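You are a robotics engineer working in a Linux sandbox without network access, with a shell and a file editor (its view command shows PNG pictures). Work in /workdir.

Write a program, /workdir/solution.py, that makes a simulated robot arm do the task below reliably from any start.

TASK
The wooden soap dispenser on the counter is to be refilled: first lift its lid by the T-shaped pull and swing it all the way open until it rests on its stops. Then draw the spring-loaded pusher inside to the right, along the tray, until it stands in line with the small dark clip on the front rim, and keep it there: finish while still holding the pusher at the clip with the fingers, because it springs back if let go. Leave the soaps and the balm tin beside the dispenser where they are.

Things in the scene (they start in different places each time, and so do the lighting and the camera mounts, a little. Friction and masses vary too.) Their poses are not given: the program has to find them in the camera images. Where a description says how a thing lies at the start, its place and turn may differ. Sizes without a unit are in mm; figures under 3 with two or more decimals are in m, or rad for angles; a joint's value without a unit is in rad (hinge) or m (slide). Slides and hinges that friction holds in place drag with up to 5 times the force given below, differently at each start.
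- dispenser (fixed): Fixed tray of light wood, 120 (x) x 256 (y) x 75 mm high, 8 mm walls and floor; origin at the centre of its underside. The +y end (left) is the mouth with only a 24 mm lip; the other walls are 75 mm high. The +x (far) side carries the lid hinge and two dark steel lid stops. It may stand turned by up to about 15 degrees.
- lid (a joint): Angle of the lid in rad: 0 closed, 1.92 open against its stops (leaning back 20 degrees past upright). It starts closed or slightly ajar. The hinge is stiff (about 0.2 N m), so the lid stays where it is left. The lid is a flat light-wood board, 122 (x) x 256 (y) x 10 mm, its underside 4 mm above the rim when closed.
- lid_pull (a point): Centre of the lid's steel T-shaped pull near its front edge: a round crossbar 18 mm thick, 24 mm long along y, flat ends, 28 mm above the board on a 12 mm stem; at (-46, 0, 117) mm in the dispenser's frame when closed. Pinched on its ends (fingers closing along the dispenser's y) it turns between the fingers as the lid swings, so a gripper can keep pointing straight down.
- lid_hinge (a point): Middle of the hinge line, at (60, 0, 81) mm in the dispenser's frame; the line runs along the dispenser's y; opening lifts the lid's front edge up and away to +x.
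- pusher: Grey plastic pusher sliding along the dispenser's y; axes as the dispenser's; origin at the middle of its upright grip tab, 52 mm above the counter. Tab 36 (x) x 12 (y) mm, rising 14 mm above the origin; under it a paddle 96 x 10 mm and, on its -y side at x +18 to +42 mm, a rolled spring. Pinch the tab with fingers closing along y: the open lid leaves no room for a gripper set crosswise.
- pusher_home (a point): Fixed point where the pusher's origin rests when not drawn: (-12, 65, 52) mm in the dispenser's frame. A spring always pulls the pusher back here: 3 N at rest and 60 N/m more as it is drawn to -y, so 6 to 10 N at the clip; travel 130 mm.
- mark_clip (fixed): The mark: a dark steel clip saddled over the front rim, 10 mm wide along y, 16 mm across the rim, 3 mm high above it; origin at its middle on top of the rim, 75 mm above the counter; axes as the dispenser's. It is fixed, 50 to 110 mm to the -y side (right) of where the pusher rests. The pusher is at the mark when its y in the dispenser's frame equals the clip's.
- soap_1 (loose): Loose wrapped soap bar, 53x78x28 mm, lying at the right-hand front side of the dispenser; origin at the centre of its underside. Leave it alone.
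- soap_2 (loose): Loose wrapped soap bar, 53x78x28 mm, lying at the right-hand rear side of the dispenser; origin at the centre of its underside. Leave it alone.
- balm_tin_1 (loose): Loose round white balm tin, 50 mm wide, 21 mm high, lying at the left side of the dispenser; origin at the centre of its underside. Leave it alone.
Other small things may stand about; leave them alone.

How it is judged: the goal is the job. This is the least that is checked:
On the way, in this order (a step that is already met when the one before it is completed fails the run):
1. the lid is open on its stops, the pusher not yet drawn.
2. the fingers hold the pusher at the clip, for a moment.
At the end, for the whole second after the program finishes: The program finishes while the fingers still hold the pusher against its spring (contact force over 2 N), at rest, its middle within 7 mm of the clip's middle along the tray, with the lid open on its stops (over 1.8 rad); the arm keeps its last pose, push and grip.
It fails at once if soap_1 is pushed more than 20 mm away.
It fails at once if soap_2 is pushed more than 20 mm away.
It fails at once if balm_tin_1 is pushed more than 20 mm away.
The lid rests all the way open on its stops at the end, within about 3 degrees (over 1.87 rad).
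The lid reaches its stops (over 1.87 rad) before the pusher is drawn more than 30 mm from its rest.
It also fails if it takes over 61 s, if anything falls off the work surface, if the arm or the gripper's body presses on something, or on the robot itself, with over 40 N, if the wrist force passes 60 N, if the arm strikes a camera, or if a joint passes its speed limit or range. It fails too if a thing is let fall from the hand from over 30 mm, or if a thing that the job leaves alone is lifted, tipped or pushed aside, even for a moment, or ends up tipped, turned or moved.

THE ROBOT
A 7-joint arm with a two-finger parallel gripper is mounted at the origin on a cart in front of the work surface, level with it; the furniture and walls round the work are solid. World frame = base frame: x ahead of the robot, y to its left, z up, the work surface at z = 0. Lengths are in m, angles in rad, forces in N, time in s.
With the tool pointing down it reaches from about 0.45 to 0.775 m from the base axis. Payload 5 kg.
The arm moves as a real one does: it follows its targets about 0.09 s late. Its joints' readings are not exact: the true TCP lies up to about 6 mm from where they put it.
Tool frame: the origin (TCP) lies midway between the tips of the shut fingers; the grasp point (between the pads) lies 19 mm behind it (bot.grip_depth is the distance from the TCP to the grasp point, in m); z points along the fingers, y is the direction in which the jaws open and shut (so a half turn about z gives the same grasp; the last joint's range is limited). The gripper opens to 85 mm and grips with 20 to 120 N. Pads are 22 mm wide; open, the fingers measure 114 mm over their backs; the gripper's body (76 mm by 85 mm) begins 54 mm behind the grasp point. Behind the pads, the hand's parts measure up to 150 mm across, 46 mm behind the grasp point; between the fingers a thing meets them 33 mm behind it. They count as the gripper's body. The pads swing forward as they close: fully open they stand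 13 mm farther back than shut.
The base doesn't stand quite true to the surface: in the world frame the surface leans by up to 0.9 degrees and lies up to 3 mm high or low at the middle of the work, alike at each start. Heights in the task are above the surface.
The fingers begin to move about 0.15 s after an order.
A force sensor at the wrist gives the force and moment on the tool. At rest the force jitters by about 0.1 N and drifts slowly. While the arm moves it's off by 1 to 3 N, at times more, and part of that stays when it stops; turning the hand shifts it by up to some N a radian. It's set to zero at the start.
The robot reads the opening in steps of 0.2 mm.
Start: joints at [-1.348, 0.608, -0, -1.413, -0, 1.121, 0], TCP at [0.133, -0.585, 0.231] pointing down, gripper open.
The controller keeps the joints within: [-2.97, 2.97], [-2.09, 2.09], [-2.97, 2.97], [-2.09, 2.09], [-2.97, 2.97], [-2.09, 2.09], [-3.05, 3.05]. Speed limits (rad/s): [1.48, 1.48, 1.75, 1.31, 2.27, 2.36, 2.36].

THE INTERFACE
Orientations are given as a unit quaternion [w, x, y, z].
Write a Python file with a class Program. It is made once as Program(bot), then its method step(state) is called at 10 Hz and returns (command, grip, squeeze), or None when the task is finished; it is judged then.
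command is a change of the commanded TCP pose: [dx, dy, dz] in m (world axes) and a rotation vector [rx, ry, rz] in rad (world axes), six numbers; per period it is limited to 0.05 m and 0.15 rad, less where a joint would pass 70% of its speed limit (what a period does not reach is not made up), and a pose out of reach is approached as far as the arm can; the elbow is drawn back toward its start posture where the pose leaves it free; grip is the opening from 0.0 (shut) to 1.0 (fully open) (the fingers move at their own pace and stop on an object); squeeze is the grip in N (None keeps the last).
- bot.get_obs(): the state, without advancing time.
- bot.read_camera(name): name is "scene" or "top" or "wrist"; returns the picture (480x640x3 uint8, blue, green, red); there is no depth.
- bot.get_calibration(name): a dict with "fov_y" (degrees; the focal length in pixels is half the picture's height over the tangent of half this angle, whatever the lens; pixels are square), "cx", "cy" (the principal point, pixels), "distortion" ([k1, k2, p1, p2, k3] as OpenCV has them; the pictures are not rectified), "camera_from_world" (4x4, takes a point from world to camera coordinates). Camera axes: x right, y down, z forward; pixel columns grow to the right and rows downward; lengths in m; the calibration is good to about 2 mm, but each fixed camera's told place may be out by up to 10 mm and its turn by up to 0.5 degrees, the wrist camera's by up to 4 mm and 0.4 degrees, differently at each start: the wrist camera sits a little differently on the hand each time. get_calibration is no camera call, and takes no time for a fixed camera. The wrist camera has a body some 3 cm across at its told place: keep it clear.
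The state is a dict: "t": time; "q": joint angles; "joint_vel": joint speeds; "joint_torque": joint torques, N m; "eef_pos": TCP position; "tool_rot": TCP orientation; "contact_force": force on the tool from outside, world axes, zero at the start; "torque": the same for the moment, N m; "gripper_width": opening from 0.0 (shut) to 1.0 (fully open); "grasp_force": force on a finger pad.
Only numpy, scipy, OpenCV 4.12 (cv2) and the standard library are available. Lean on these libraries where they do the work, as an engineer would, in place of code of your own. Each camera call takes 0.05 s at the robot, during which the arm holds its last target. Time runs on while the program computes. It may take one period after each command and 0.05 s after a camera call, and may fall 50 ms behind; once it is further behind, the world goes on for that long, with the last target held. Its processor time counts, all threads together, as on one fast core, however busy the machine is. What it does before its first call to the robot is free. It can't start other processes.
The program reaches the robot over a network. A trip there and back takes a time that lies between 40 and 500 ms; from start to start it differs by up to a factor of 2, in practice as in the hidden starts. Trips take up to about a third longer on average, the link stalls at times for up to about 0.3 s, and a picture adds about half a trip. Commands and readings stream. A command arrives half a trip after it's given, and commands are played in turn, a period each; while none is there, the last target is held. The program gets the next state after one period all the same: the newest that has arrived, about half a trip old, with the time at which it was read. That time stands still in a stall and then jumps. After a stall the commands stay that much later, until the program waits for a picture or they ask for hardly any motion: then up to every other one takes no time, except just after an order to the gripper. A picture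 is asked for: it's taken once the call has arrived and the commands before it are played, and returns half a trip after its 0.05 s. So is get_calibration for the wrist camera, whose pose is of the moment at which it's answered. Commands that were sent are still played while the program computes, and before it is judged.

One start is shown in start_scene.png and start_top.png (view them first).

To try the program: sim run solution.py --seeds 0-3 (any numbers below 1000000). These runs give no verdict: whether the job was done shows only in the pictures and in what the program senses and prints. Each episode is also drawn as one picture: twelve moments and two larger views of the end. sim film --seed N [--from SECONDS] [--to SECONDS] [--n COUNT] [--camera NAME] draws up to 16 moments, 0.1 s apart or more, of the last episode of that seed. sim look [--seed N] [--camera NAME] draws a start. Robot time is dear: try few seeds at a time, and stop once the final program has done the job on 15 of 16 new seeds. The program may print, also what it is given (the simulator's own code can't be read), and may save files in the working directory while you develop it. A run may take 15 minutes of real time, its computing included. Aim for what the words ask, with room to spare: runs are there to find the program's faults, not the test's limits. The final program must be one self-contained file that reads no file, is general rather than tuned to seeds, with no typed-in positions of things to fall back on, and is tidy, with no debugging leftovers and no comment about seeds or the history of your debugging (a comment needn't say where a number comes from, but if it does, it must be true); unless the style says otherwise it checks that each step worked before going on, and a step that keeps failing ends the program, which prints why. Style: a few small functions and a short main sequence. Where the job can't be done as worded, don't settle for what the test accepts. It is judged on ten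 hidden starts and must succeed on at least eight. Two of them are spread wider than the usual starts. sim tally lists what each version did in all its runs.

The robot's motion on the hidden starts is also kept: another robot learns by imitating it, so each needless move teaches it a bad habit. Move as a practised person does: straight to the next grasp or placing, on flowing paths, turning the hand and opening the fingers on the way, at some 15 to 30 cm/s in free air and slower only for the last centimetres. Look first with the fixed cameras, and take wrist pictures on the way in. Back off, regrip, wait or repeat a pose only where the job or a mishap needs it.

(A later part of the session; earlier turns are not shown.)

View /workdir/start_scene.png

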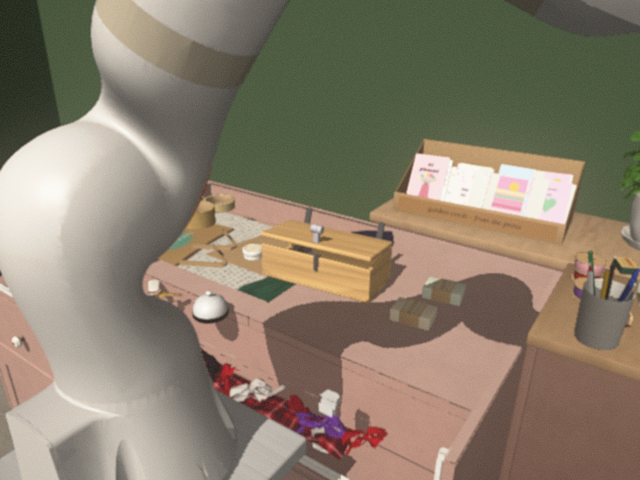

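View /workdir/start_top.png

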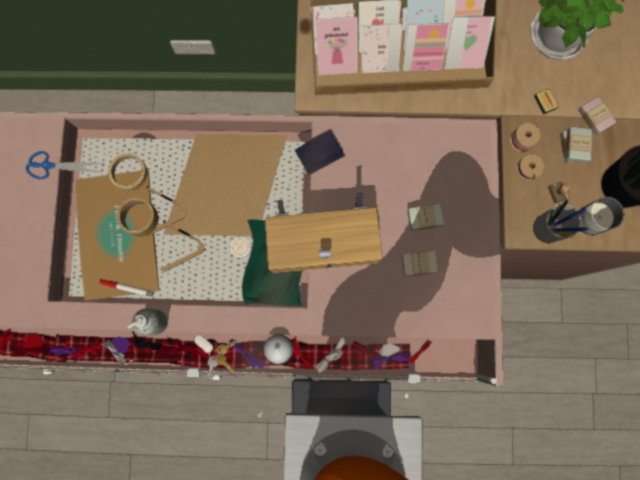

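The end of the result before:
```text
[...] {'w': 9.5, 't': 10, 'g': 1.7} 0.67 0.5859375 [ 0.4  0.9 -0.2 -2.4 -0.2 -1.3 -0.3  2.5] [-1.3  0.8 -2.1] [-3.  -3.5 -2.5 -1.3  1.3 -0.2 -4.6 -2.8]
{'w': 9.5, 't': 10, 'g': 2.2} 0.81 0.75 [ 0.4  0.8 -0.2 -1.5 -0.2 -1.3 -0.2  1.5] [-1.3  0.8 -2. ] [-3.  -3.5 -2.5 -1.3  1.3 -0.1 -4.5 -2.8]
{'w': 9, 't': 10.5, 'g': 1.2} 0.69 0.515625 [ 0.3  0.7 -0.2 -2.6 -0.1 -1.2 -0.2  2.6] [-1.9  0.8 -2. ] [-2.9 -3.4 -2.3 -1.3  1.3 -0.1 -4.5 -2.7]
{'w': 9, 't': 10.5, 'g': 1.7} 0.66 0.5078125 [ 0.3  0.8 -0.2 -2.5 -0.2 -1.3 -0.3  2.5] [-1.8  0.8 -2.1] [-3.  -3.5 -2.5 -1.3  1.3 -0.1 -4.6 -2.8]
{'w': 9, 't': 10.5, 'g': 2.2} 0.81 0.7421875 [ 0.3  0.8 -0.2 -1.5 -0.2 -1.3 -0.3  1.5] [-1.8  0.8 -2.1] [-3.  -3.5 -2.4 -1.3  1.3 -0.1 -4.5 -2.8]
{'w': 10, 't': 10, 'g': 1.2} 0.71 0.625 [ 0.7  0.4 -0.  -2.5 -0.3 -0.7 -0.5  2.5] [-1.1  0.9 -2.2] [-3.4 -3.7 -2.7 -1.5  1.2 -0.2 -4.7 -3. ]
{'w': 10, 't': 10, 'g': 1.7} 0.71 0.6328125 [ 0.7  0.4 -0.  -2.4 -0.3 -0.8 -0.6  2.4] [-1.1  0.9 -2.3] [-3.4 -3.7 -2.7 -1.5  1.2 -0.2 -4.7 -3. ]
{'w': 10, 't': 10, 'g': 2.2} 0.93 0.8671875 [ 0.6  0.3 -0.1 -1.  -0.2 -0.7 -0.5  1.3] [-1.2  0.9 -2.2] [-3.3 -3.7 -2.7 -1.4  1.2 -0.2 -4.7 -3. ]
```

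```bash
cd /workdir; cat > solution.py <<'E'
"""Open the soap dispenser's lid by its pull, then draw the pusher to the clip and hold it there."""
import cv2
import numpy as np
from scipy.interpolate import CubicSpline
from scipy.optimize import least_squares
from scipy.spatial.transform import Rotation as Rot

PERIOD = 0.1

# The dispenser, in its own frame (m, rad).
HINGE = np.array([0.060, 0.0, 0.081])
PULL = np.array([-0.046, 0.0, 0.117])
PULL_LENGTH = 0.024
LID_OPEN = 1.92
PUSHER_HOME = np.array([-0.012, 0.065, 0.052])
TAB_THICKNESS = 0.012

# The hand. Paths are those of the pinch point, PINCH_DEPTH behind the TCP.
STROKE = 0.085
PINCH_DEPTH = 0.014
TOOL_LENGTH = 0.29
EASY_REACH = (0.44, 0.755)
OPENING = 0.6


class Failure(Exception):
    """A step of the job did not work."""


# ---------------------------------------------------------------- geometry

def frame(position, rotation=Rot.identity()):
    T = np.eye(4)
    T[:3, :3], T[:3, 3] = rotation.as_matrix(), position
    return T


def apply(T, points):
    return np.asarray(points) @ T[:3, :3].T + T[:3, 3]


def tool_frame(state):
    return frame(state["eef_pos"], Rot.from_quat(state["tool_rot"], scalar_first=True))


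def on_lid(points, angle):
    """Where points of the closed lid lie, in the dispenser's frame, at a lid angle."""
    return HINGE + (points - HINGE) @ Rot.from_euler("y", angle).as_matrix().T


def hand_pose(pinch, box):
    """TCP pose with the jaws along the tray: pointing down, but leaning at the ends of the reach."""
    radius = np.hypot(*pinch[:2])
    lean = np.arcsin((radius - np.clip(radius, *EASY_REACH)) / TOOL_LENGTH)
    rotation = Rot.from_matrix(box[:3, :3]) * Rot.from_euler("YX", [-lean, np.pi])
    return pinch + rotation.apply([0, 0, PINCH_DEPTH]), rotation


# ------------------------------------------------------------------ vision

class View:
    """An undistorted picture and its projection."""

    def __init__(self, image, calibration, camera_from_world):
        f = image.shape[0] / 2 / np.tan(np.radians(calibration["fov_y"]) / 2)
        K = np.array([[f, 0, calibration["cx"]], [0, f, calibration["cy"]], [0, 0, 1]])
        self.P = K @ np.asarray(camera_from_world)[:3]
        self.image = cv2.undistort(image, K, np.asarray(calibration["distortion"]))
        # Log brightness, yellowness and redness; shadows hardly change the last two.
        b, g, r = cv2.split(np.log(self.image.astype(np.float32) + 20))
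        self.colour = cv2.GaussianBlur(cv2.merge([(b + g + r) / 3, 2 * (g - b), 2 * (r - g)]), (0, 0), 0.8)

    def project(self, points):
        h = apply(self.P, points)
        return h[..., :2] / h[..., 2:]

    def sample(self, pixels):
        return cv2.remap(self.colour, pixels.astype(np.float32), None, cv2.INTER_LINEAR,
                         borderMode=cv2.BORDER_REPLICATE)

    def contrast(self, pixels, across):
        return np.linalg.norm(self.sample(pixels + across) - self.sample(pixels - across), axis=-1)


def edge_pixels(view, edges, count=16):
    """Pixels along the pictures of 3D line segments, and the normals there."""
    ends = view.project(edges)
    along = ends[:, 1] - ends[:, 0]
    pixels = ends[:, :1] + np.linspace(0, 1, count)[:, None] * along[:, None]
    normals = along[:, ::-1] * [1, -1] / np.linalg.norm(along, axis=1, keepdims=True)
    return pixels.reshape(-1, 2), np.repeat(normals, count, axis=0)


def best_shift(view, edges, reach):
    """The score and the shift, within reach pixels, that lays the edges on most contrast."""
    pixels, normals = edge_pixels(view, edges, 8)
    steps = np.arange(-reach, reach + 1, 3.0)
    shifts = np.stack(np.meshgrid(steps, steps), -1).reshape(-1, 1, 2)
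    score = np.minimum(view.contrast(pixels + shifts, 2.5 * normals), 0.4).mean(1)
    return score.max(), shifts[score.argmax(), 0]


def fit_edges(view, model, guesses, spread, reach):
    """Fit the edges model(p) to the picture. Returns p and the share of the edges that match."""
    (_, shift), start = max(((best_shift(view, model(g), reach), g) for g in guesses), key=lambda c: c[0][0])
    p = start
    for span in (6, 4, 2.5):
        pixels, normals = edge_pixels(view, model(p))
        probes = (pixels + shift)[:, None] + np.arange(-span, span + 0.1, 0.25)[:, None] * normals[:, None]
        strength = view.contrast(probes, normals[:, None])
        found, seen = probes[np.arange(len(probes)), strength.argmax(1)], strength.max(1) > 0.06

        def misfit(q):
            return ((edge_pixels(view, model(q))[0] - found) * normals).sum(1)[seen]

        p = least_squares(lambda q: np.r_[misfit(q), 0.5 * (q - start) / spread], p, x_scale=spread,
                          loss="soft_l1", f_scale=0.5, xtol=1e-4, ftol=1e-4).x
        shift = 0
    return p, np.sum(np.abs(misfit(p)) < 1.5) / len(seen)


def correct_mount(image, calibration, mount):
    """Correct the wrist camera's place on the hand by where it sees the fully open pads."""
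    pad = np.array([[[7, 42.8, -13], [-7, 42.8, -13]], [[-10.2, 42.8, -18], [-10.2, 42.8, -33]],
                    [[10.2, 44.8, -13], [10.2, 48.8, -13]], [[10.2, 45.4, -16], [10.2, 45.4, -46]]]) / 1000
    pads = np.r_[pad, pad * [1, -1, 1]]
    guesses = [np.array([0, 0, z]) for z in (-0.005, -0.002, 0.001, 0.004)]
    offset, match = fit_edges(View(image, calibration, mount), lambda p: pads + p, guesses, np.full(3, 0.004), 24)
    print("mount", offset, match)
    if match < 0.6:
        print("The pads are not clear in the wrist picture: using the camera's told place.")
        return mount
    return mount @ frame(offset)


def find_dispenser(view):
    """Rough frame of the dispenser: the lid-sized rectangle that is yellower than all round it."""
    lab = cv2.cvtColor(view.image.astype(np.float32) / 255, cv2.COLOR_BGR2Lab)
    yellow = lab[..., 2] / np.sqrt(lab[..., 0] + 10)
    cell, size, half_x, half_y = 0.003, 300, 20, 43
    candidates = []
    for yaw in np.radians(np.arange(-30, 31, 2)):
        turn = Rot.from_euler("z", yaw)
        corner = [0.6, 0, 0.095] - turn.apply([size * cell / 2, size * cell / 2, 0])
        grid = frame(corner, turn)[:, [0, 1, 3]] * [cell, cell, 1]
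        plan = cv2.warpPerspective(yellow, view.P @ grid, (size, size), borderMode=cv2.BORDER_REPLICATE,
                                   flags=cv2.INTER_LINEAR | cv2.WARP_INVERSE_MAP)
        long, short = cv2.blur(plan, (3, 2 * half_y - 5)), cv2.blur(plan, (2 * half_x - 5, 3))
        sides = [np.roll(strip, s * (half - 2), axis) - np.roll(strip, s * (half + 3), axis)
                 for strip, half, axis in ((long, half_x, 1), (short, half_y, 0)) for s in (1, -1)]
        inside = cv2.blur(plan, (2 * half_x - 3, 2 * half_y - 3))
        _, score, _, place = cv2.minMaxLoc(np.mean(sides, 0) + np.min(sides, 0) + inside / 2)
        candidates.append((score, frame([*(grid @ [*place, 1])[:2], 0], turn)))
    score, box = max(candidates, key=lambda c: c[0])
    if score < 2.5:
        raise Failure("the dispenser is not to be seen from above")
    return box


def locate_lid(view, rough):
    """The dispenser's frame and the lid's angle, from the outlines of the board and the pull."""
    board = [[[x, -0.118, 0.088], [x, 0.118, 0.088]] for x in (-0.062, 0.060)]
    board += [[[-0.057, y, 0.088], [0.055, y, 0.088]] for y in (-0.128, 0.128)]
    pull = [[[-0.006, y, 0.003], [0.006, y, 0.003]] for y in (-0.012, 0.012)]
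    pull += [[[s * 0.0087, -0.01, -s * 0.0024], [s * 0.0087, 0.01, -s * 0.0024]] for s in (-1, 1)]
    outline = np.r_[board, PULL + pull]

    def box(p):
        return rough @ frame(p[:3], Rot.from_euler("ZX", p[3:5]))

    guesses = [np.array([0, 0, 0, yaw, 0, angle]) for yaw in (-0.025, 0, 0.025) for angle in (0, 0.08, 0.16, 0.24)]
    p, match = fit_edges(view, lambda p: apply(box(p), on_lid(outline, p[5])), guesses,
                         np.array([0.02, 0.02, 0.004, 0.05, 0.015, 0.1]), 45)
    print("lid", p, match)
    if match < 0.6:
        raise Failure("the lid's outline is not clear in the wrist picture")
    return box(p), p[5]


def locate_clip(view, box):
    return -0.02


# ------------------------------------------------------------------ motion

def timing(length, speed, ramp=0.6):
    """Shares of a path done after each period, speeding up and slowing down smoothly."""
    duration = max(length / speed + ramp, 1.5 * ramp)
    t = np.arange(PERIOD / 2, duration, PERIOD)
    pace = np.sin(np.pi / 2 * np.minimum(np.minimum(t, duration - t) / ramp, 1)) ** 2
    return np.cumsum(pace) / pace.sum()


class Arm:
    """The commanded pose and grip. Moves are generators that yield one command a period."""

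    def __init__(self, bot):
        self.bot, self.grip, self.squeeze = bot, 1.0, 30
        image = bot.read_camera("wrist")
        self.lens = bot.get_calibration("wrist")
        self.settle()
        self.mount = correct_mount(image, self.lens, self.lens["camera_from_world"] @ tool_frame(self.state))

    def settle(self):
        """At rest: take the measured pose as the commanded one and the force as zero."""
        self.state = self.bot.get_obs()
        self.position = np.array(self.state["eef_pos"])
        self.rotation = Rot.from_quat(self.state["tool_rot"], scalar_first=True)
        self.tare = np.array(self.state["contact_force"])

    def look(self):
        image = self.bot.read_camera("wrist")
        self.settle()
        return View(image, self.lens, self.mount @ np.linalg.inv(tool_frame(self.state)))

    def pinch(self):
        return self.position - self.rotation.apply([0, 0, PINCH_DEPTH])

    def force(self):
        return self.state["contact_force"] - self.tare

    def holds(self, width):
        return abs(self.state["gripper_width"] * STROKE - width) < 0.004 and self.state["grasp_force"] > 5

    def command(self, position, rotation):
        change = np.r_[position - self.position, (rotation * self.rotation.inv()).as_rotvec()]
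        self.position, self.rotation = position, rotation
        return change, self.grip, self.squeeze

    def wait(self, seconds):
        for _ in range(round(seconds / PERIOD)):
            yield self.command(self.position, self.rotation)

    def move(self, box, points, speed):
        """Flow through points in the dispenser's frame, turning the hand into line on the way."""
        knots = np.vstack([self.pinch(), apply(box, points)])
        distance = np.r_[0, np.cumsum(np.linalg.norm(np.diff(knots, axis=0), axis=1))]
        path = CubicSpline(distance / distance[-1], knots, bc_type="natural")
        turn = (self.rotation * hand_pose(knots[0], box)[1].inv()).as_rotvec()
        for share in timing(distance[-1], speed):
            rotation = Rot.from_rotvec(turn * (1 - share)) * hand_pose(path(share), box)[1]
            yield self.command(path(share) + rotation.apply([0, 0, PINCH_DEPTH]), rotation)

    def close(self, width, squeeze):
        self.grip, self.squeeze = 0.0, squeeze
        for _ in range(15):
            yield from self.wait(PERIOD)
            if self.holds(width):
                return True
        return False


# --------------------------------------------------------------------- job

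def job(arm):
    top = arm.bot.get_calibration("top")
    box = find_dispenser(View(arm.bot.read_camera("top"), top, top["camera_from_world"]))
    above = PULL + [0, 0, 0.125]
    midway = (arm.pinch() + apply(box, above)) / 2 * [1.1, 1.1, 1.1]
    arm.grip = OPENING
    yield from arm.move(box, [apply(np.linalg.inv(box), midway), above], 0.3)
    box, angle = locate_lid(arm.look(), box)
    arm.box = box
    yield from arm.move(box, [on_lid(PULL, angle)], 0.18)
    if not (yield from arm.close(PULL_LENGTH, 30)):
        raise Failure("missed pull")
    end = LID_OPEN - 0.03
    for share in timing((end - angle) * 0.112, 0.12):
        yield arm.command(*hand_pose(apply(box, on_lid(PULL, angle + share * (end - angle))), box))
    for a in np.arange(end, LID_OPEN + 0.1, 0.008):
        yield arm.command(*hand_pose(apply(box, on_lid(PULL, a)), box))
        if np.linalg.norm(arm.force()) > 25:
            break
    arm.grip = OPENING
    yield from arm.wait(0.4)
    pull = on_lid(PULL, LID_OPEN)
    yield from arm.move(box, [pull + [0, 0, 0.04], pull + [-0.04, 0.005, 0.075], [-0.035, 0.03, 0.19]], 0.2)
    arm.look()
    yield from arm.move(box, [PUSHER_HOME + [0, 0, 0.06]], 0.2)
    arm.look()


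class Program:
    def __init__(self, bot):
        self.arm = Arm(bot)
        self.commands = job(self.arm)

    def step(self, state):
        self.arm.state = state
        try:
            return next(self.commands, None)
        except Failure as reason:
            print("Stopped:", reason)
            return None
E
cat > mkdev.sh <<'E'
cat solution.py - > dev.py <<'X'

import pickle, time
_P = Program
class _Bot:
    def __init__(s, bot, D): s.b, s.D = bot, D
    def __getattr__(s, n): return getattr(s.b, n)
    def read_camera(s, n):
        im = s.b.read_camera(n); s.D['pics'].append((n, im, s.b.get_obs())); return im
_ll = locate_lid
def locate_lid(*a):
    r = _ll(*a); _D['box'], _D['angle'] = r; return r
class Program(_P):
    def __init__(s, bot):
        global _D
        _D = s.D = dict(pics=[], log=[]); super().__init__(_Bot(bot, s.D))
    def step(s, st):
        r = super().step(st)
        s.D['log'].append((st, s.arm.pinch(), s.arm.grip, s.arm.force()))
        if r is None:
            s.arm.bot.read_camera('wrist'); s.arm.bot.read_camera('scene')
            s.D.update(mount=s.arm.mount, lens=s.arm.lens, scene=s.arm.bot.get_calibration('scene'))
            name = '/workdir/d/r_%d.pkl' % time.time_ns(); print(name)
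            pickle.dump(s.D, open(name, 'wb'))
        return r
X
E
cat > show.py <<'E'
import sys,pickle,numpy as np
from solution import *
np.set_printoptions(precision=1,suppress=True,linewidth=200)
D=pickle.load(open(sys.argv[1],'rb')); B=np.linalg.inv(D['box'])
t0,t1=map(float,sys.argv[2:4])
for st,c,g,f in D['log']:
    if not t0<st['t']<t1: continue
    p=apply(B@tool_frame(st),[0,0,-PINCH_DEPTH]); c=apply(B,c); r=p-HINGE; f=B[:3,:3]@f
    a=np.arctan2(r[2],-r[0]); 
    print('%.2f'%st['t'],p*1000,'cmd',c*1000,'a %.3f'%(a-np.arctan2(36,106)),'F',f,'tan %.1f rad %.1f'%(f@[np.sin(a),0,np.cos(a)],f@[-np.cos(a),0,np.sin(a)]),'g',g,'w %.1f gf %.1f'%(st['gripper_width']*85,st['grasp_force']))
E
sh mkdev.sh; sim run dev.py --seeds 0-1
```

```text
seed 0: ran (14.48 s, 0.43 s of it while the program computed)
  peaks (forces smoothed over 0.04 s; joint_speed as a share of its limit): {'wrist_N': 50.16, 'joint_speed': 0.51}
  printed:
    mount [-0.00336373  0.00215101 -0.00284015] 0.9609375
    lid [-0.00066722 -0.00268886  0.00197476  0.0002524   0.00203857  0.01407142] 0.9140625
    /workdir/d/r_1799219611994997706.pkl
seed 1: stopped at 9.13 s: the force at the wrist passed 60 N (9.13 s, 0.35 s of it while the program computed)
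  peaks (forces smoothed over 0.04 s; joint_speed as a share of its limit): {'wrist_N': 60.0, 'joint_speed': 0.46}
  printed:
    mount [-0.00284261 -0.00189284 -0.00233517] 0.984375
    lid [ 0.00191166 -0.01755965  0.00171183 -0.02124908 -0.00208521  0.1516964 ] 0.984375
seed 0 drawn, picture: /workdir/pics/film_12_0.png
seed 1 drawn, picture: /workdir/pics/film_12_1.png
2 run
```

```bash
cd /workdir; f=$(ls d/r_*|tail -1); python3 show.py $f 4 13; python3 -c "
import pickle,cv2,numpy as np
D=pickle.load(open('$f','rb')); P=[p[1] for p in D['pics']]
cv2.imwrite('d/t.png',np.vstack([np.hstack(P[2:4]),np.hstack([P[4],P[6]])]))"
```

View /workdir/d/t.png

View /workdir/pics/film_12_1.png

```text
4.05 [-45.3   3.2 240. ] cmd [-45.4   3.  237.1] a 0.658 F [-0.1 -0.3  0. ] tan -0.1 rad 0.1 g 0.6 w 51.0 gf 0.0
4.16 [-45.3   3.2 239.8] cmd [-45.4   2.8 230.4] a 0.658 F [-0.1 -0.6  0.4] tan 0.2 rad 0.4 g 0.6 w 51.0 gf 0.0
4.25 [-45.3   3.2 238.5] cmd [-45.4   2.6 219.1] a 0.654 F [ 0.3 -0.2  0.8] tan 0.7 rad 0.5 g 0.6 w 51.0 gf 0.0
4.36 [-45.3   3.1 233.7] cmd [-45.4   2.2 203.7] a 0.640 F [-0.2 -0.2  0.3] tan -0.0 rad 0.4 g 0.6 w 51.0 gf 0.0
4.46 [-45.2   2.8 224.8] cmd [-45.4   1.7 186. ] a 0.612 F [0.4 0.2 0.9] tan 0.8 rad 0.5 g 0.6 w 51.0 gf 0.0
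4.56 [-45.2   2.5 211.5] cmd [-45.4   1.3 168. ] a 0.565 F [0.2 0.9 0.1] tan 0.3 rad -0.0 g 0.6 w 51.0 gf 0.0
4.66 [-45.2   2.1 195.1] cmd [-45.5   0.8 150.7] a 0.499 F [ 0.4 -0.4  0.3] tan 0.5 rad -0.1 g 0.6 w 51.0 gf 0.0
4.76 [-45.2   1.6 177.3] cmd [-45.5   0.4 136.2] a 0.414 F [ 0.1 -0.6  0.1] tan 0.1 rad 0.0 g 0.6 w 51.0 gf 0.0
4.86 [-45.3   1.2 159.7] cmd [-45.5   0.2 126. ] a 0.315 F [ 0.5 -0.6 -0.5] tan -0.1 rad -0.7 g 0.6 w 51.0 gf 0.0
4.95 [-45.4   0.8 145.1] cmd [-45.5   0.  120.4] a 0.219 F [ 0.4  0.1 -0.2] tan 0.0 rad -0.5 g 0.6 w 51.0 gf 0.0
5.05 [-45.4   0.5 132.4] cmd [-45.5   0.  118.6] a 0.126 F [-0.  -0.4 -0.3] tan -0.3 rad -0.1 g 0.6 w 51.0 gf 0.0
5.16 [-45.5   0.2 123.5] cmd [-45.5   0.  118.5] a 0.056 F [-0.8 -0.8 -1.1] tan -1.3 rad 0.3 g 0.6 w 51.0 gf 0.0
5.26 [-45.5   0.1 119.7] cmd [-45.5   0.  118.5] a 0.024 F [ 0.2 -0.4 -0.1] tan -0.0 rad -0.3 g 0.0 w 51.0 gf 0.0
5.35 [-45.5   0.1 118.6] cmd [-45.5   0.  118.5] a 0.015 F [0.1 0.4 0.3] tan 0.3 rad 0.0 g 0.0 w 51.0 gf 0.0
5.46 [-45.5   0.1 118.5] cmd [-45.5   0.  118.5] a 0.014 F [-0.1 -0.3  0.1] tan 0.1 rad 0.1 g 0.0 w 51.0 gf 0.0
5.56 [-45.4   0.1 118.5] cmd [-45.5   0.  118.5] a 0.014 F [ 0.2 -0.   0.1] tan 0.1 rad -0.1 g 0.0 w 41.4 gf 0.0
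5.66 [-45.4   0.1 118.5] cmd [-45.5   0.  118.5] a 0.014 F [ 0.3  0.1 -0. ] tan 0.1 rad -0.2 g 0.0 w 26.5 gf 0.0
5.76 [-45.5  -0.7 118.5] cmd [-45.4   0.  118.7] a 0.014 F [ -0.8 -12.7   3.7] tan 3.2 rad 2.0 g 0.0 w 23.3 gf 35.7
5.85 [-45.5  -0.7 118.5] cmd [-44.8   0.  120.3] a 0.014 F [ -1.  -12.6   3.8] tan 3.3 rad 2.2 g 0.0 w 23.3 gf 35.7
5.94 [-45.5  -0.7 118.5] cmd [-43.2  -0.  124.5] a 0.014 F [ -0.6 -12.2   0.4] tan 0.1 rad 0.7 g 0.0 w 23.3 gf 35.4
6.05 [-45.4  -0.8 119.1] cmd [-40.    0.  131.3] a 0.019 F [  0.4 -11.4  -7.5] tan -6.9 rad -2.9 g 0.0 w 23.3 gf 34.3
6.16 [-44.4  -0.8 121.7] cmd [-35.    0.  140.2] a 0.045 F [  1.1 -10.1 -11.7] tan -10.5 rad -5.3 g 0.0 w 23.3 gf 33.7
6.26 [-42.3  -0.7 126.9] cmd [-28.2   0.  149.9] a 0.094 F [ -1.5 -10.1 -10.9] tan -10.6 rad -3.1 g 0.0 w 23.3 gf 33.7
6.36 [-38.6  -0.7 134.5] cmd [-20.4   0.  158.9] a 0.169 F [-4.6 -9.4 -9.3] tan -10.4 rad -0.4 g 0.0 w 23.3 gf 33.8
6.46 [-33.1  -0.7 143.5] cmd [-11.6   0.  167.1] a 0.264 F [-8.6 -9.5 -7.1] tan -10.7 rad 3.2 g 0.0 w 23.3 gf 34.0
6.55 [-26.8  -0.7 152.1] cmd [ -2.    0.  174.2] a 0.359 F [-12.7  -9.8  -3.6] tan -10.8 rad 7.6 g 0.0 w 23.3 gf 34.3
6.66 [-18.1  -0.7 161.6] cmd [  8.4   0.  180.3] a 0.474 F [-14.1  -8.3   0.7] tan -9.7 rad 10.3 g 0.0 w 23.3 gf 34.8
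6.76 [ -9.   -0.6 169.4] cmd [ 19.3   0.  185.3] a 0.580 F [-17.5  -9.1   5.5] tan -10.4 rad 15.1 g 0.0 w 23.3 gf 35.4
6.86 [  0.9  -0.6 176.3] cmd [ 30.7   0.  189. ] a 0.688 F [-18.2  -9.   10.4] tan -10.0 rad 18.4 g 0.0 w 23.3 gf 36.2
6.96 [ 11.5  -0.6 182. ] cmd [ 42.4   0.  191.6] a 0.796 F [-18.6  -9.4  13.9] tan -10.7 rad 20.6 g 0.0 w 23.3 gf 36.9
7.05 [ 21.9  -0.5 186.4] cmd [ 54.3   0.  192.8] a 0.896 F [-17.2  -9.6  17.6] tan -10.2 rad 22.4 g 0.0 w 23.3 gf 37.5
7.16 [ 34.5  -0.5 190.1] cmd [ 66.3   0.  192.8] a 1.014 F [-14.4  -8.2  18.2] tan -9.9 rad 21.0 g 0.0 w 23.3 gf 37.7
7.26 [ 46.6  -0.5 192.2] cmd [ 78.2   0.  191.5] a 1.123 F [-13.1  -8.6  18.5] tan -10.8 rad 19.9 g 0.0 w 23.3 gf 38.2
7.34 [ 56.7  -0.5 193.1] cmd [ 89.9   0.  188.9] a 1.214 F [-10.3  -9.2  20.4] tan -9.7 rad 20.7 g 0.0 w 23.3 gf 38.6
7.45 [ 69.9  -0.5 192.8] cmd [101.3   0.  185.1] a 1.332 F [-8.8 -8.4 20.8] tan -10.6 rad 19.9 g 0.0 w 23.3 gf 39.0
7.56 [ 82.9  -0.5 191. ] cmd [111.5   0.  180.4] a 1.449 F [-6.1 -8.3 21. ] tan -10.2 rad 19.3 g 0.0 w 23.3 gf 39.4
7.66 [ 94.7  -0.5 188.1] cmd [119.3   0.  175.9] a 1.557 F [-4.2 -8.8 21.4] tan -10.6 rad 19.1 g 0.0 w 23.3 gf 39.8
7.76 [105.7  -0.5 184. ] cmd [124.3   0.  172.6] a 1.661 F [-1.9 -8.2 22. ] tan -10.7 rad 19.4 g 0.0 w 23.3 gf 40.2
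7.86 [115.   -0.5 179.6] cmd [126.8  -0.  170.8] a 1.753 F [ 0.9 -8.2 22.1] tan -10.0 rad 19.7 g 0.0 w 23.3 gf 40.5
7.96 [121.9  -0.5 175.7] cmd [127.4   0.  170.3] a 1.822 F [ 1.9 -7.7 21.8] tan -10.4 rad 19.3 g 0.0 w 23.3 gf 40.8
8.06 [125.9  -0.5 173. ] cmd [127.4   0.  170.3] a 1.865 F [ 3.3 -7.2 21.1] tan -9.6 rad 19.1 g 0.0 w 23.3 gf 41.0
8.16 [127.7  -0.5 171.7] cmd [127.4   0.  170.3] a 1.885 F [ 3.2 -7.5 21.1] tan -10.1 rad 18.9 g 0.0 w 23.3 gf 41.0
8.26 [128.2  -0.5 171.4] cmd [128.2  -0.  169.8] a 1.890 F [ 3.3 -7.5 21.1] tan -10.1 rad 18.8 g 0.0 w 23.3 gf 41.0
8.36 [128.2  -0.5 171.4] cmd [128.9   0.  169.3] a 1.890 F [ 2.7 -7.8 20.9] tan -10.4 rad 18.3 g 0.0 w 23.3 gf 40.9
8.46 [128.5  -0.5 171.1] cmd [129.6   0.  168.7] a 1.894 F [ 2.5 -7.6 21.2] tan -10.8 rad 18.4 g 0.0 w 23.3 gf 41.0
8.55 [129.2  -0.5 170.7] cmd [130.3   0.  168.1] a 1.901 F [ 2.9 -7.5 20.6] tan -10.3 rad 18.1 g 0.0 w 23.3 gf 41.0
8.66 [130.   -0.5 170.1] cmd [131.    0.  167.6] a 1.909 F [ 3.2 -7.9 20.4] tan -10.1 rad 18.0 g 0.0 w 23.3 gf 41.0
8.76 [130.7  -0.5 169.5] cmd [131.7   0.  167. ] a 1.917 F [ 3.7 -7.3 20.7] tan -10.0 rad 18.5 g 0.0 w 23.3 gf 41.0
8.86 [131.4  -0.5 169. ] cmd [132.3  -0.  166.4] a 1.925 F [ 3.6 -7.6 20.4] tan -10.1 rad 18.1 g 0.0 w 23.3 gf 41.1
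8.96 [132.1  -0.5 168.4] cmd [133.    0.  165.9] a 1.933 F [ 3.9 -7.9 20.8] tan -10.3 rad 18.5 g 0.0 w 23.3 gf 41.1
9.06 [132.8  -0.5 167.8] cmd [133.7   0.  165.3] a 1.941 F [ 3.5 -7.9 20.6] tan -10.5 rad 18.1 g 0.0 w 23.3 gf 41.1
9.15 [133.4  -0.5 167.3] cmd [134.4   0.  164.7] a 1.948 F [ 4.1 -7.8 20.7] tan -10.3 rad 18.4 g 0.0 w 23.3 gf 41.2
9.25 [134.1  -0.5 166.7] cmd [134.4   0.  164.7] a 1.956 F [ 1.1 -7.8 25.9] tan -16.1 rad 20.3 g 0.6 w 23.3 gf 41.8
9.36 [134.4  -0.5 166.5] cmd [134.4   0.  164.7] a 1.959 F [-12.1  -9.   42.6] tan -37.1 rad 24.2 g 0.6 w 23.3 gf 43.9
9.45 [134.5  -0.5 166.4] cmd [134.4   0.  164.7] a 1.960 F [-16.2  -9.8  47.1] tan -43.2 rad 24.9 g 0.6 w 23.3 gf 44.6
9.56 [134.6  -0.  165.2] cmd [134.4   0.  164.7] a 1.968 F [-0.3  0.2 -0.6] tan 0.2 rad -0.7 g 0.6 w 31.6 gf 0.0
9.65 [134.4   0.1 164.7] cmd [134.4  -0.  165. ] a 1.970 F [-0.2 -0.6  0.5] tan -0.5 rad 0.3 g 0.6 w 45.1 gf 0.0
9.75 [134.4   0.1 164.7] cmd [134.5  -0.1 168.1] a 1.970 F [-0.4 -0.6  0.4] tan -0.5 rad 0.0 g 0.6 w 51.0 gf 0.0
9.86 [134.4   0.1 164.8] cmd [134.8  -0.2 175.8] a 1.970 F [-0.6 -0.4  0.2] tan -0.5 rad -0.2 g 0.6 w 51.0 gf 0.0
9.96 [134.4   0.1 165.7] cmd [134.6  -0.3 188.6] a 1.964 F [-0.2 -0.6 -0.2] tan -0.1 rad -0.3 g 0.6 w 51.0 gf 0.0
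10.05 [134.5   0.  169.1] cmd [131.3  -0.1 205.1] a 1.945 F [-0.4  0.5 -1.1] tan 0.4 rad -1.1 g 0.6 w 51.0 gf 0.0
10.16 [134.7  -0.1 178.1] cmd [121.4   0.9 222. ] a 1.899 F [-0.3  0.5 -1.4] tan 0.6 rad -1.3 g 0.6 w 51.0 gf 0.0
10.25 [133.9  -0.2 190.1] cmd [105.7   2.9 235.6] a 1.839 F [-0.6 -0.2 -0.5] tan -0.2 rad -0.8 g 0.6 w 51.0 gf 0.0
10.36 [129.2   0.2 207.6] cmd [ 87.5   5.4 244.1] a 1.743 F [ 1.4 -1.   0. ] tan 1.2 rad 0.7 g 0.6 w 51.0 gf 0.0
10.45 [119.7   1.3 222.4] cmd [ 69.1   8.3 246.9] a 1.643 F [0.8 0.4 0.2] tan 0.6 rad 0.5 g 0.6 w 51.0 gf 0.0
10.56 [103.    3.5 236.4] cmd [ 50.9  11.6 244.5] a 1.513 F [ 1.  -0.1  1.2] tan 0.6 rad 1.4 g 0.6 w 51.0 gf 0.0
10.66 [ 85.1   6.1 244.1] cmd [ 32.8  15.1 237.9] a 1.396 F [ 1.3 -0.8  1.6] tan 1.0 rad 1.8 g 0.6 w 51.0 gf 0.0
10.76 [ 66.8   9.1 246.1] cmd [ 14.7  18.9 227.9] a 1.284 F [-0.5 -1.1  2. ] tan -0.5 rad 2.0 g 0.6 w 51.0 gf 0.0
10.86 [ 48.5  12.4 243.2] cmd [ -2.6  22.7 215.9] a 1.173 F [-0.2 -0.7  0.8] tan -0.1 rad 0.8 g 0.6 w 51.0 gf 0.0
10.96 [ 30.4  16.  236.1] cmd [-17.1  25.9 204.6] a 1.055 F [1.  0.1 0.4] tan 1.0 rad 0.2 g 0.6 w 51.0 gf 0.0
11.06 [ 12.5  19.7 225.9] cmd [-27.4  28.3 196.3] a 0.927 F [0.5 0.2 0.8] tan 0.7 rad 0.6 g 0.6 w 51.0 gf 0.0
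11.16 [ -4.3  23.4 214.3] cmd [-33.   29.5 191.7] a 0.794 F [-1.3  0.5 -0.6] tan -1.5 rad 0.0 g 0.6 w 51.0 gf 0.0
11.26 [-18.1  26.4 203.7] cmd [-34.9  30.  190.1] a 0.677 F [-1.  -0.7 -0. ] tan -0.9 rad 0.5 g 0.6 w 51.0 gf 0.0
11.35 [-27.1  28.3 196.5] cmd [-35.  30. 190.] a 0.598 F [-1.4  0.1 -0.3] tan -1.3 rad 0.6 g 0.6 w 51.0 gf 0.0
11.46 [-32.9  29.6 191.8] cmd [-34.9  30.2 189.7] a 0.546 F [0. 0. 0.] tan 0.0 rad 0.0 g 0.6 w 51.0 gf 0.0
11.76 [-34.9  30.1 190. ] cmd [-34.1  31.4 187.2] a 0.527 F [ 0.1 -0.2 -0.1] tan 0.0 rad -0.1 g 0.6 w 51.0 gf 0.0
11.86 [-34.9  30.2 189.8] cmd [-32.2  34.3 180.6] a 0.526 F [-0.  -0.1  0.3] tan 0.2 rad 0.2 g 0.6 w 51.0 gf 0.0
11.96 [-34.4  30.8 188.4] cmd [-28.9  39.2 169.6] a 0.522 F [ 0.8 -0.2 -0.4] tan 0.4 rad -0.8 g 0.6 w 51.0 gf 0.0
12.06 [-33.2  32.7 184.3] cmd [-24.5  45.9 154.6] a 0.510 F [-0.  -0.  -0.1] tan -0.1 rad -0.0 g 0.6 w 51.0 gf 0.0
12.16 [-30.7  36.4 176. ] cmd [-19.8  53.2 138.4] a 0.482 F [-0.2 -0.3 -0.1] tan -0.2 rad 0.0 g 0.6 w 51.0 gf 0.0
12.25 [-27.3  41.5 164.7] cmd [-16.   58.9 125.5] a 0.437 F [-0.3  0.3  0.3] tan 0.0 rad 0.4 g 0.6 w 51.0 gf 0.0
12.35 [-22.8  48.3 149.5] cmd [-13.5  62.7 117.1] a 0.364 F [ 0.4  0.2 -0.3] tan 0.1 rad -0.5 g 0.6 w 51.0 gf 0.0
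12.46 [-18.3  55.4 133.5] cmd [-12.3  64.5 113. ] a 0.263 F [-0.6  0.  -0.1] tan -0.4 rad 0.5 g 0.6 w 51.0 gf 0.0
12.56 [-15.2  60.3 122.4] cmd [-12.  65. 112.] a 0.176 F [-0.1  0.6 -0.7] tan -0.7 rad -0.2 g 0.6 w 51.0 gf 0.0
12.65 [-13.3  63.2 116.1] cmd [-12.1  64.9 112.1] a 0.119 F [0. 0. 0.] tan 0.0 rad 0.0 g 0.6 w 51.0 gf 0.0
```

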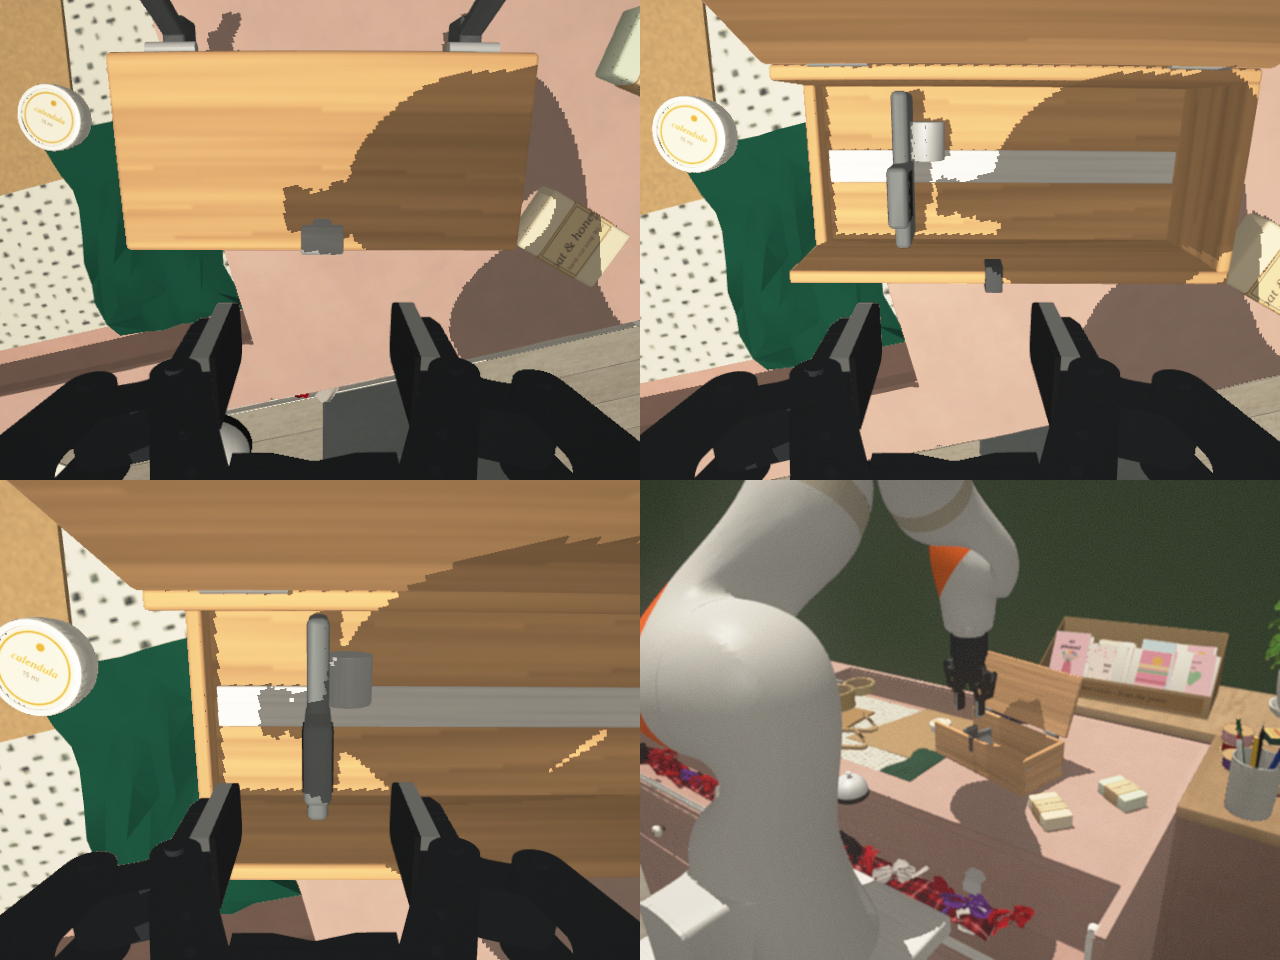

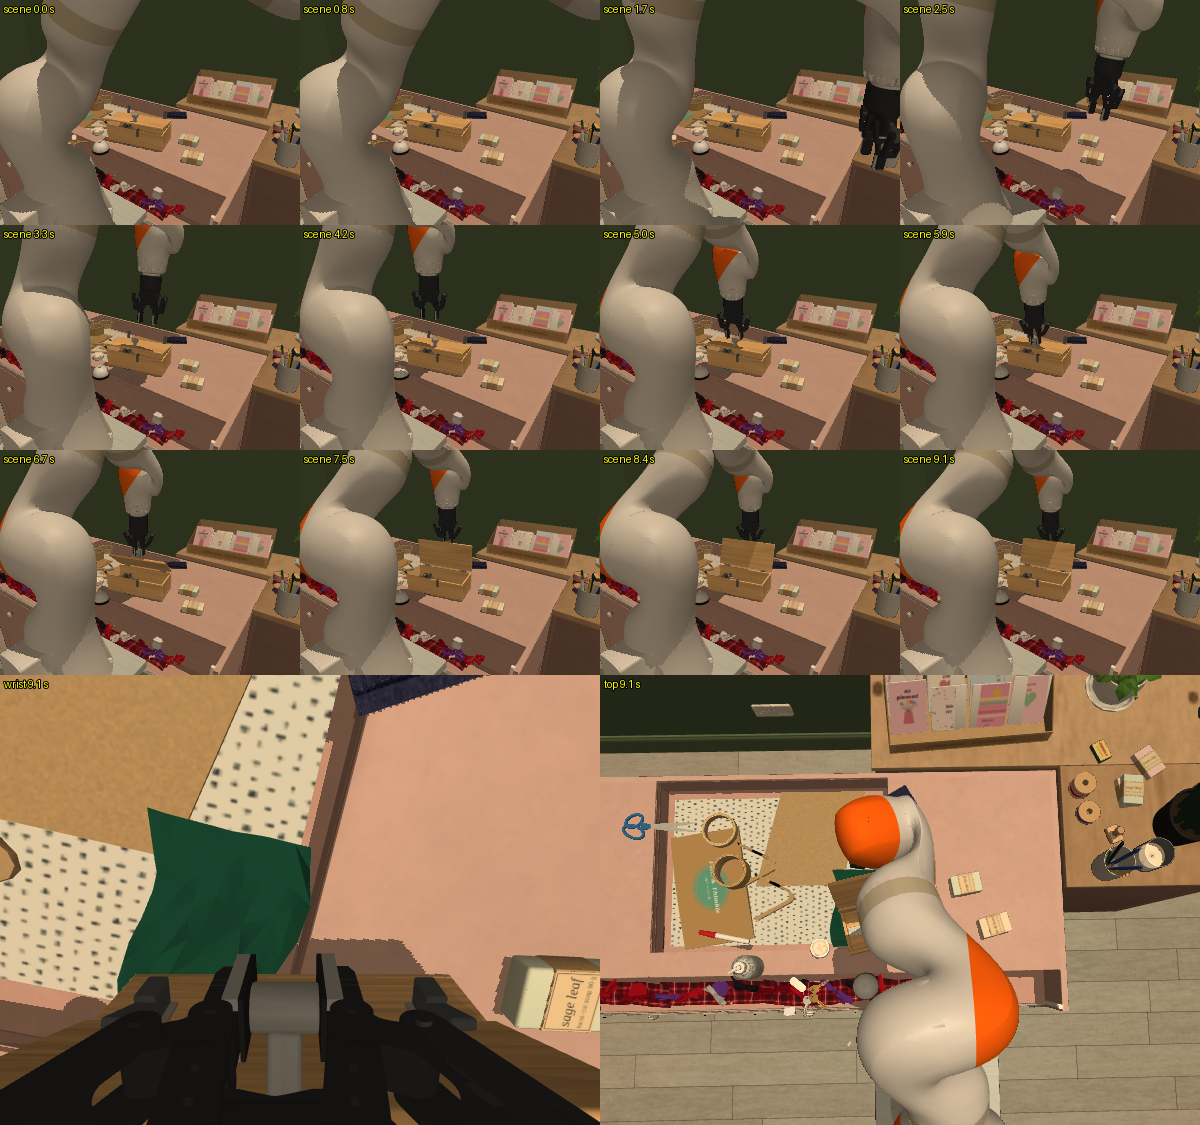

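```bash
cd /workdir; python3 - <<'E'
s=open('solution.py').read()
a=s.index('def locate_clip'); b=s.index('# ------------------------------------------------------------------ motion')
s=s[:a]+'''def locate_clip(view, box):
    """The clip's y in the dispenser's frame: the grey gap in the yellow of the front rim."""
    ys = PUSHER_HOME[1] + np.arange(-0.140, -0.020, 0.0005)
    rim = np.stack(np.broadcast_arrays(np.linspace(-0.057, -0.052, 6)[:, None], ys, 0.078), -1)
    colour = view.sample(view.project(apply(box, rim))).mean(0)
    gap = np.r_[np.full(10, 1 / 20), np.full(21, -1 / 21), np.full(10, 1 / 20)]
    score = np.convolve(colour.sum(1), gap, "valid")
    print("clip", ys[len(gap) // 2 + score.argmax()], score.max(), score[abs(np.arange(len(score)) - score.argmax()) > 20].max())
    if score.max() < 0.4:
        raise Failure("the clip is not to be seen on the rim")
    return ys[len(gap) // 2 + score.argmax()]


'''+s[b:]
a=s.index('    def close('); b=s.index('class Program')
s=s[:a]+'''    def close_on(self, name, width, squeeze):
        self.grip, self.squeeze = 0.0, squeeze
        for _ in range(15):
            yield from self.wait(PERIOD)
            if self.holds(width):
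                return
        raise Failure(f"the fingers missed the {name}")

    def release(self):
        self.grip = OPENING
        yield from self.wait(0.2)


# --------------------------------------------------------------------- job

def grasp_pull(arm, rough, via):
    """Look at the lid on the way in and pinch the pull. Returns the dispenser's frame and the lid's angle."""
    yield from arm.move(rough, [*via, PULL + [0, 0, 0.13]], 0.3)
    box, angle = locate_lid(arm.look(), rough)
    yield from arm.move(box, [on_lid(PULL, angle)], 0.18)
    yield from arm.close_on("pull", PULL_LENGTH, 25)
    return box, angle


def swing_lid(arm, box, angle):
    """Lead the pull round the hinge, yielding to forces across the arc, until the stops are felt."""
    step, radial_give, side_give, drags, last_time = 0.0, 0.0, 0.0, [], None
    while angle < LID_OPEN + 0.12:
        outward = on_lid(PULL, angle) - HINGE
        outward /= np.linalg.norm(outward)
        fresh, last_time = arm.state["t"] != last_time, arm.state["t"]
        if not arm.holds(PULL_LENGTH):
            raise Failure("the pull slipped from the fingers")
        if fresh:
            # The force is resolved where the hand was when it was read.
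            lever = apply(np.linalg.inv(box) @ tool_frame(arm.state), [0, 0, -PINCH_DEPTH]) - HINGE
            lever /= np.linalg.norm(lever)
            force = arm.force() @ box[:3, :3]
            radial_give += COMPLIANCE * force @ lever
            side_give += COMPLIANCE * force[1]
            drags.append(force @ np.cross(lever, [0, 1, 0]))
            if drags[-1] > 30 and angle < LID_OPEN - 0.05:
                raise Failure("the lid jams short of its stops")
            if angle > LID_OPEN - 0.05 and drags[-1] > np.median(drags[-12:]) + 4:
                print("stop", angle, radial_give, side_give, np.median(drags[-12:]))
                back = on_lid(PULL, angle - 2 * CREEP) - on_lid(PULL, angle)
                yield arm.command(arm.position + box[:3, :3] @ back, arm.rotation)
                return
        step = np.clip(0.3 * (LID_OPEN - angle), CREEP, min(step + 0.025, 0.11))
        if fresh or step > 2 * CREEP:
            angle += step
        pinch = on_lid(PULL, angle) + radial_give * outward + [0, side_give, 0]
        yield arm.command(*hand_pose(apply(box, pinch), box))
    raise Failure("the lid's stops were not felt")


def grasp_tab(arm, box, via):
    """Look for the clip on the way in and pinch the pusher's tab. Returns the clip's y."""
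    yield from arm.move(box, [*via, [-0.035, 0.03, 0.19]], 0.22)
    clip_y = locate_clip(arm.look(), box)
    yield from arm.move(box, [TAB_GRASP + [0, 0, 0.04], TAB_GRASP], 0.18)
    yield from arm.close_on("pusher's tab", TAB_THICKNESS, 50)
    return clip_y


def draw_pusher(arm, box, clip_y):
    """Draw the pusher to the clip and check that it is held there against its spring."""
    goal = [TAB_GRASP[0], clip_y, TAB_GRASP[2]]
    yield from arm.move(box, [goal], 0.12)
    yield from arm.wait(0.8)
    reached = apply(np.linalg.inv(box) @ tool_frame(arm.state), [0, 0, -PINCH_DEPTH])
    print("end", reached - goal, arm.force() @ box[:3, :3], 3 + 60 * (0.065 - clip_y))
    if not arm.holds(TAB_THICKNESS) or arm.force() @ box[:3, 1] < 2:
        raise Failure("the pusher is not held against its spring")
    if abs(reached[1] - clip_y) > 0.003:
        raise Failure("the pusher did not reach the clip")


def keep_trying(grasp, arm, box, via):
    """Run a grasp; after a mishap open the fingers, rise and look again, twice at most."""
    for _ in range(2):
        try:
            return (yield from grasp(arm, box, via))
        except Failure as reason:
            print("Trying again:", reason)
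            yield from arm.release()
            via = [apply(np.linalg.inv(box), arm.pinch()) + [0, 0, 0.03]]
    return (yield from grasp(arm, box, via))


def job(arm):
    top = arm.bot.get_calibration("top")
    rough = find_dispenser(View(arm.bot.read_camera("top"), top, top["camera_from_world"]))
    round_the_base = 1.1 * (arm.pinch() + apply(rough, PULL + [0, 0, 0.13])) / 2
    arm.grip = OPENING
    box, angle = yield from keep_trying(grasp_pull, arm, rough, [apply(np.linalg.inv(rough), round_the_base)])
    yield from swing_lid(arm, box, angle)
    yield from arm.release()
    over_the_lid = on_lid(PULL, LID_OPEN) + [[0, 0, 0.04], [-0.04, 0.005, 0.075]]
    clip_y = yield from keep_trying(grasp_tab, arm, box, over_the_lid)
    yield from draw_pusher(arm, box, clip_y)
    print("The lid is open and the pusher is held at the clip.")


'''+s[b:]
s=s.replace('''OPENING = 0.6
''','''OPENING = 0.55
TAB_GRASP = PUSHER_HOME + [0, -0.001, 0.007]  # a little toward -y, the way the pusher can give
COMPLIANCE = 1e-5  # m a period for each N across the lid's arc
CREEP = 0.003  # rad a period while feeling for the lid's stops
''')
open('solution.py','w').write(s)
s=open('mkdev.sh').read()
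s=s.replace("        if r is None:","        pickle.dump((s.D.get('box'), s.D['log'][-1]), s.f); s.f.flush()\n        if r is None:")
s=s.replace("        global _D\n","        global _D\n        s.name = '/workdir/d/r_%d.pkl' % time.time_ns(); print(s.name); s.f = open(s.name + 'log', 'wb')\n")
s=s.replace("            name = '/workdir/d/r_%d.pkl' % time.time_ns(); print(name)\n","").replace("open(name,","open(s.name,")
open('mkdev.sh','w').write(s)
s=open('show.py').read()
s=s.replace("D=pickle.load(open(sys.argv[1],'rb'));","""f=open(sys.argv[1]+'log','rb'); D={'log':[]}
while f.peek(1):
    D['box'],l=pickle.load(f); D['log'].append(l)
""").replace("\n B=","\nB=").replace("f=B[:3,:3]@f","f=B[:3,:3]@f")
open('show.py','w').write(s)
E
sh mkdev.sh; sim run dev.py --seeds 0-2
```

```text
seed 0: ran (17.34 s, 0.16 s of it while the program computed)
  peaks (forces smoothed over 0.04 s; joint_speed as a share of its limit): {'wrist_N': 22.13, 'joint_speed': 0.56}
  printed:
    /workdir/d/r_1799219731243768274.pkl
    mount [-0.00336373  0.00215101 -0.00284015] 0.9609375
    lid [-0.00061341 -0.00267881  0.00198747  0.00080643  0.00122388  0.01359558] 0.9140625
    stop 1.9614974078653655 0.002759285539989084 -0.0010487986628410285 9.512690047030691
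    clip 0.009000000000000064 1.3139931769598105 0.04148770400456102
    end [-6.12038049e-05  5.42569737e-04  1.94868760e-04] [-3.94277954  6.90082402  8.68142768] 6.359999999999996
    The lid is open and the pusher is held at the clip.
seed 1: ran (17.25 s, 0.23 s of it while the program computed)
  peaks (forces smoothed over 0.04 s; joint_speed as a share of its limit): {'wrist_N': 19.7, 'joint_speed': 0.54}
  printed:
    /workdir/d/r_1799219731255637592.pkl
    mount [-0.00284261 -0.00189284 -0.00233517] 0.984375
    lid [ 0.00191806 -0.01759977  0.00166554 -0.02173386 -0.00236727  0.1515131 ] 0.9921875
    stop 1.9502860085283598 0.001809306645232389 -0.000564009507350314 7.8885484925895675
    clip -0.019499999999999962 1.2168809096018487 0.17061218761262434
    end [-8.30214246e-05  4.97867043e-04  2.49273424e-05] [-2.05244274  8.88770683  4.42497394] 8.069999999999997
    The lid is open and the pusher is held at the clip.
seed 2: ran (17.7 s, 0.21 s of it while the program computed)
  peaks (forces smoothed over 0.04 s; joint_speed as a share of its limit): {'wrist_N': 29.55, 'joint_speed': 0.49}
  printed:
    /workdir/d/r_1799219731248079586.pkl
    mount [-0.00422428  0.00125129 -0.00107063] 0.984375
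    lid [-0.00604031 -0.00810526  0.00180716 -0.00375182 -0.00954357  0.07178386] 0.921875
    stop 1.9601410826722758 0.002140171212920981 0.0016540908351091012 8.978741074020709
    clip -0.0009999999999999454 1.5915306363786976 0.007928642772493806
    end [ 0.00022888  0.00039114 -0.00023909] [  6.20223654   7.83386008 -21.9211199 ] 6.959999999999997
    The lid is open and the pusher is held at the clip.
seed 0 drawn, picture: /workdir/pics/film_15_0.png
seed 1 drawn, picture: /workdir/pics/film_15_1.png
seed 2 drawn, picture: /workdir/pics/film_15_2.png
3 run
```

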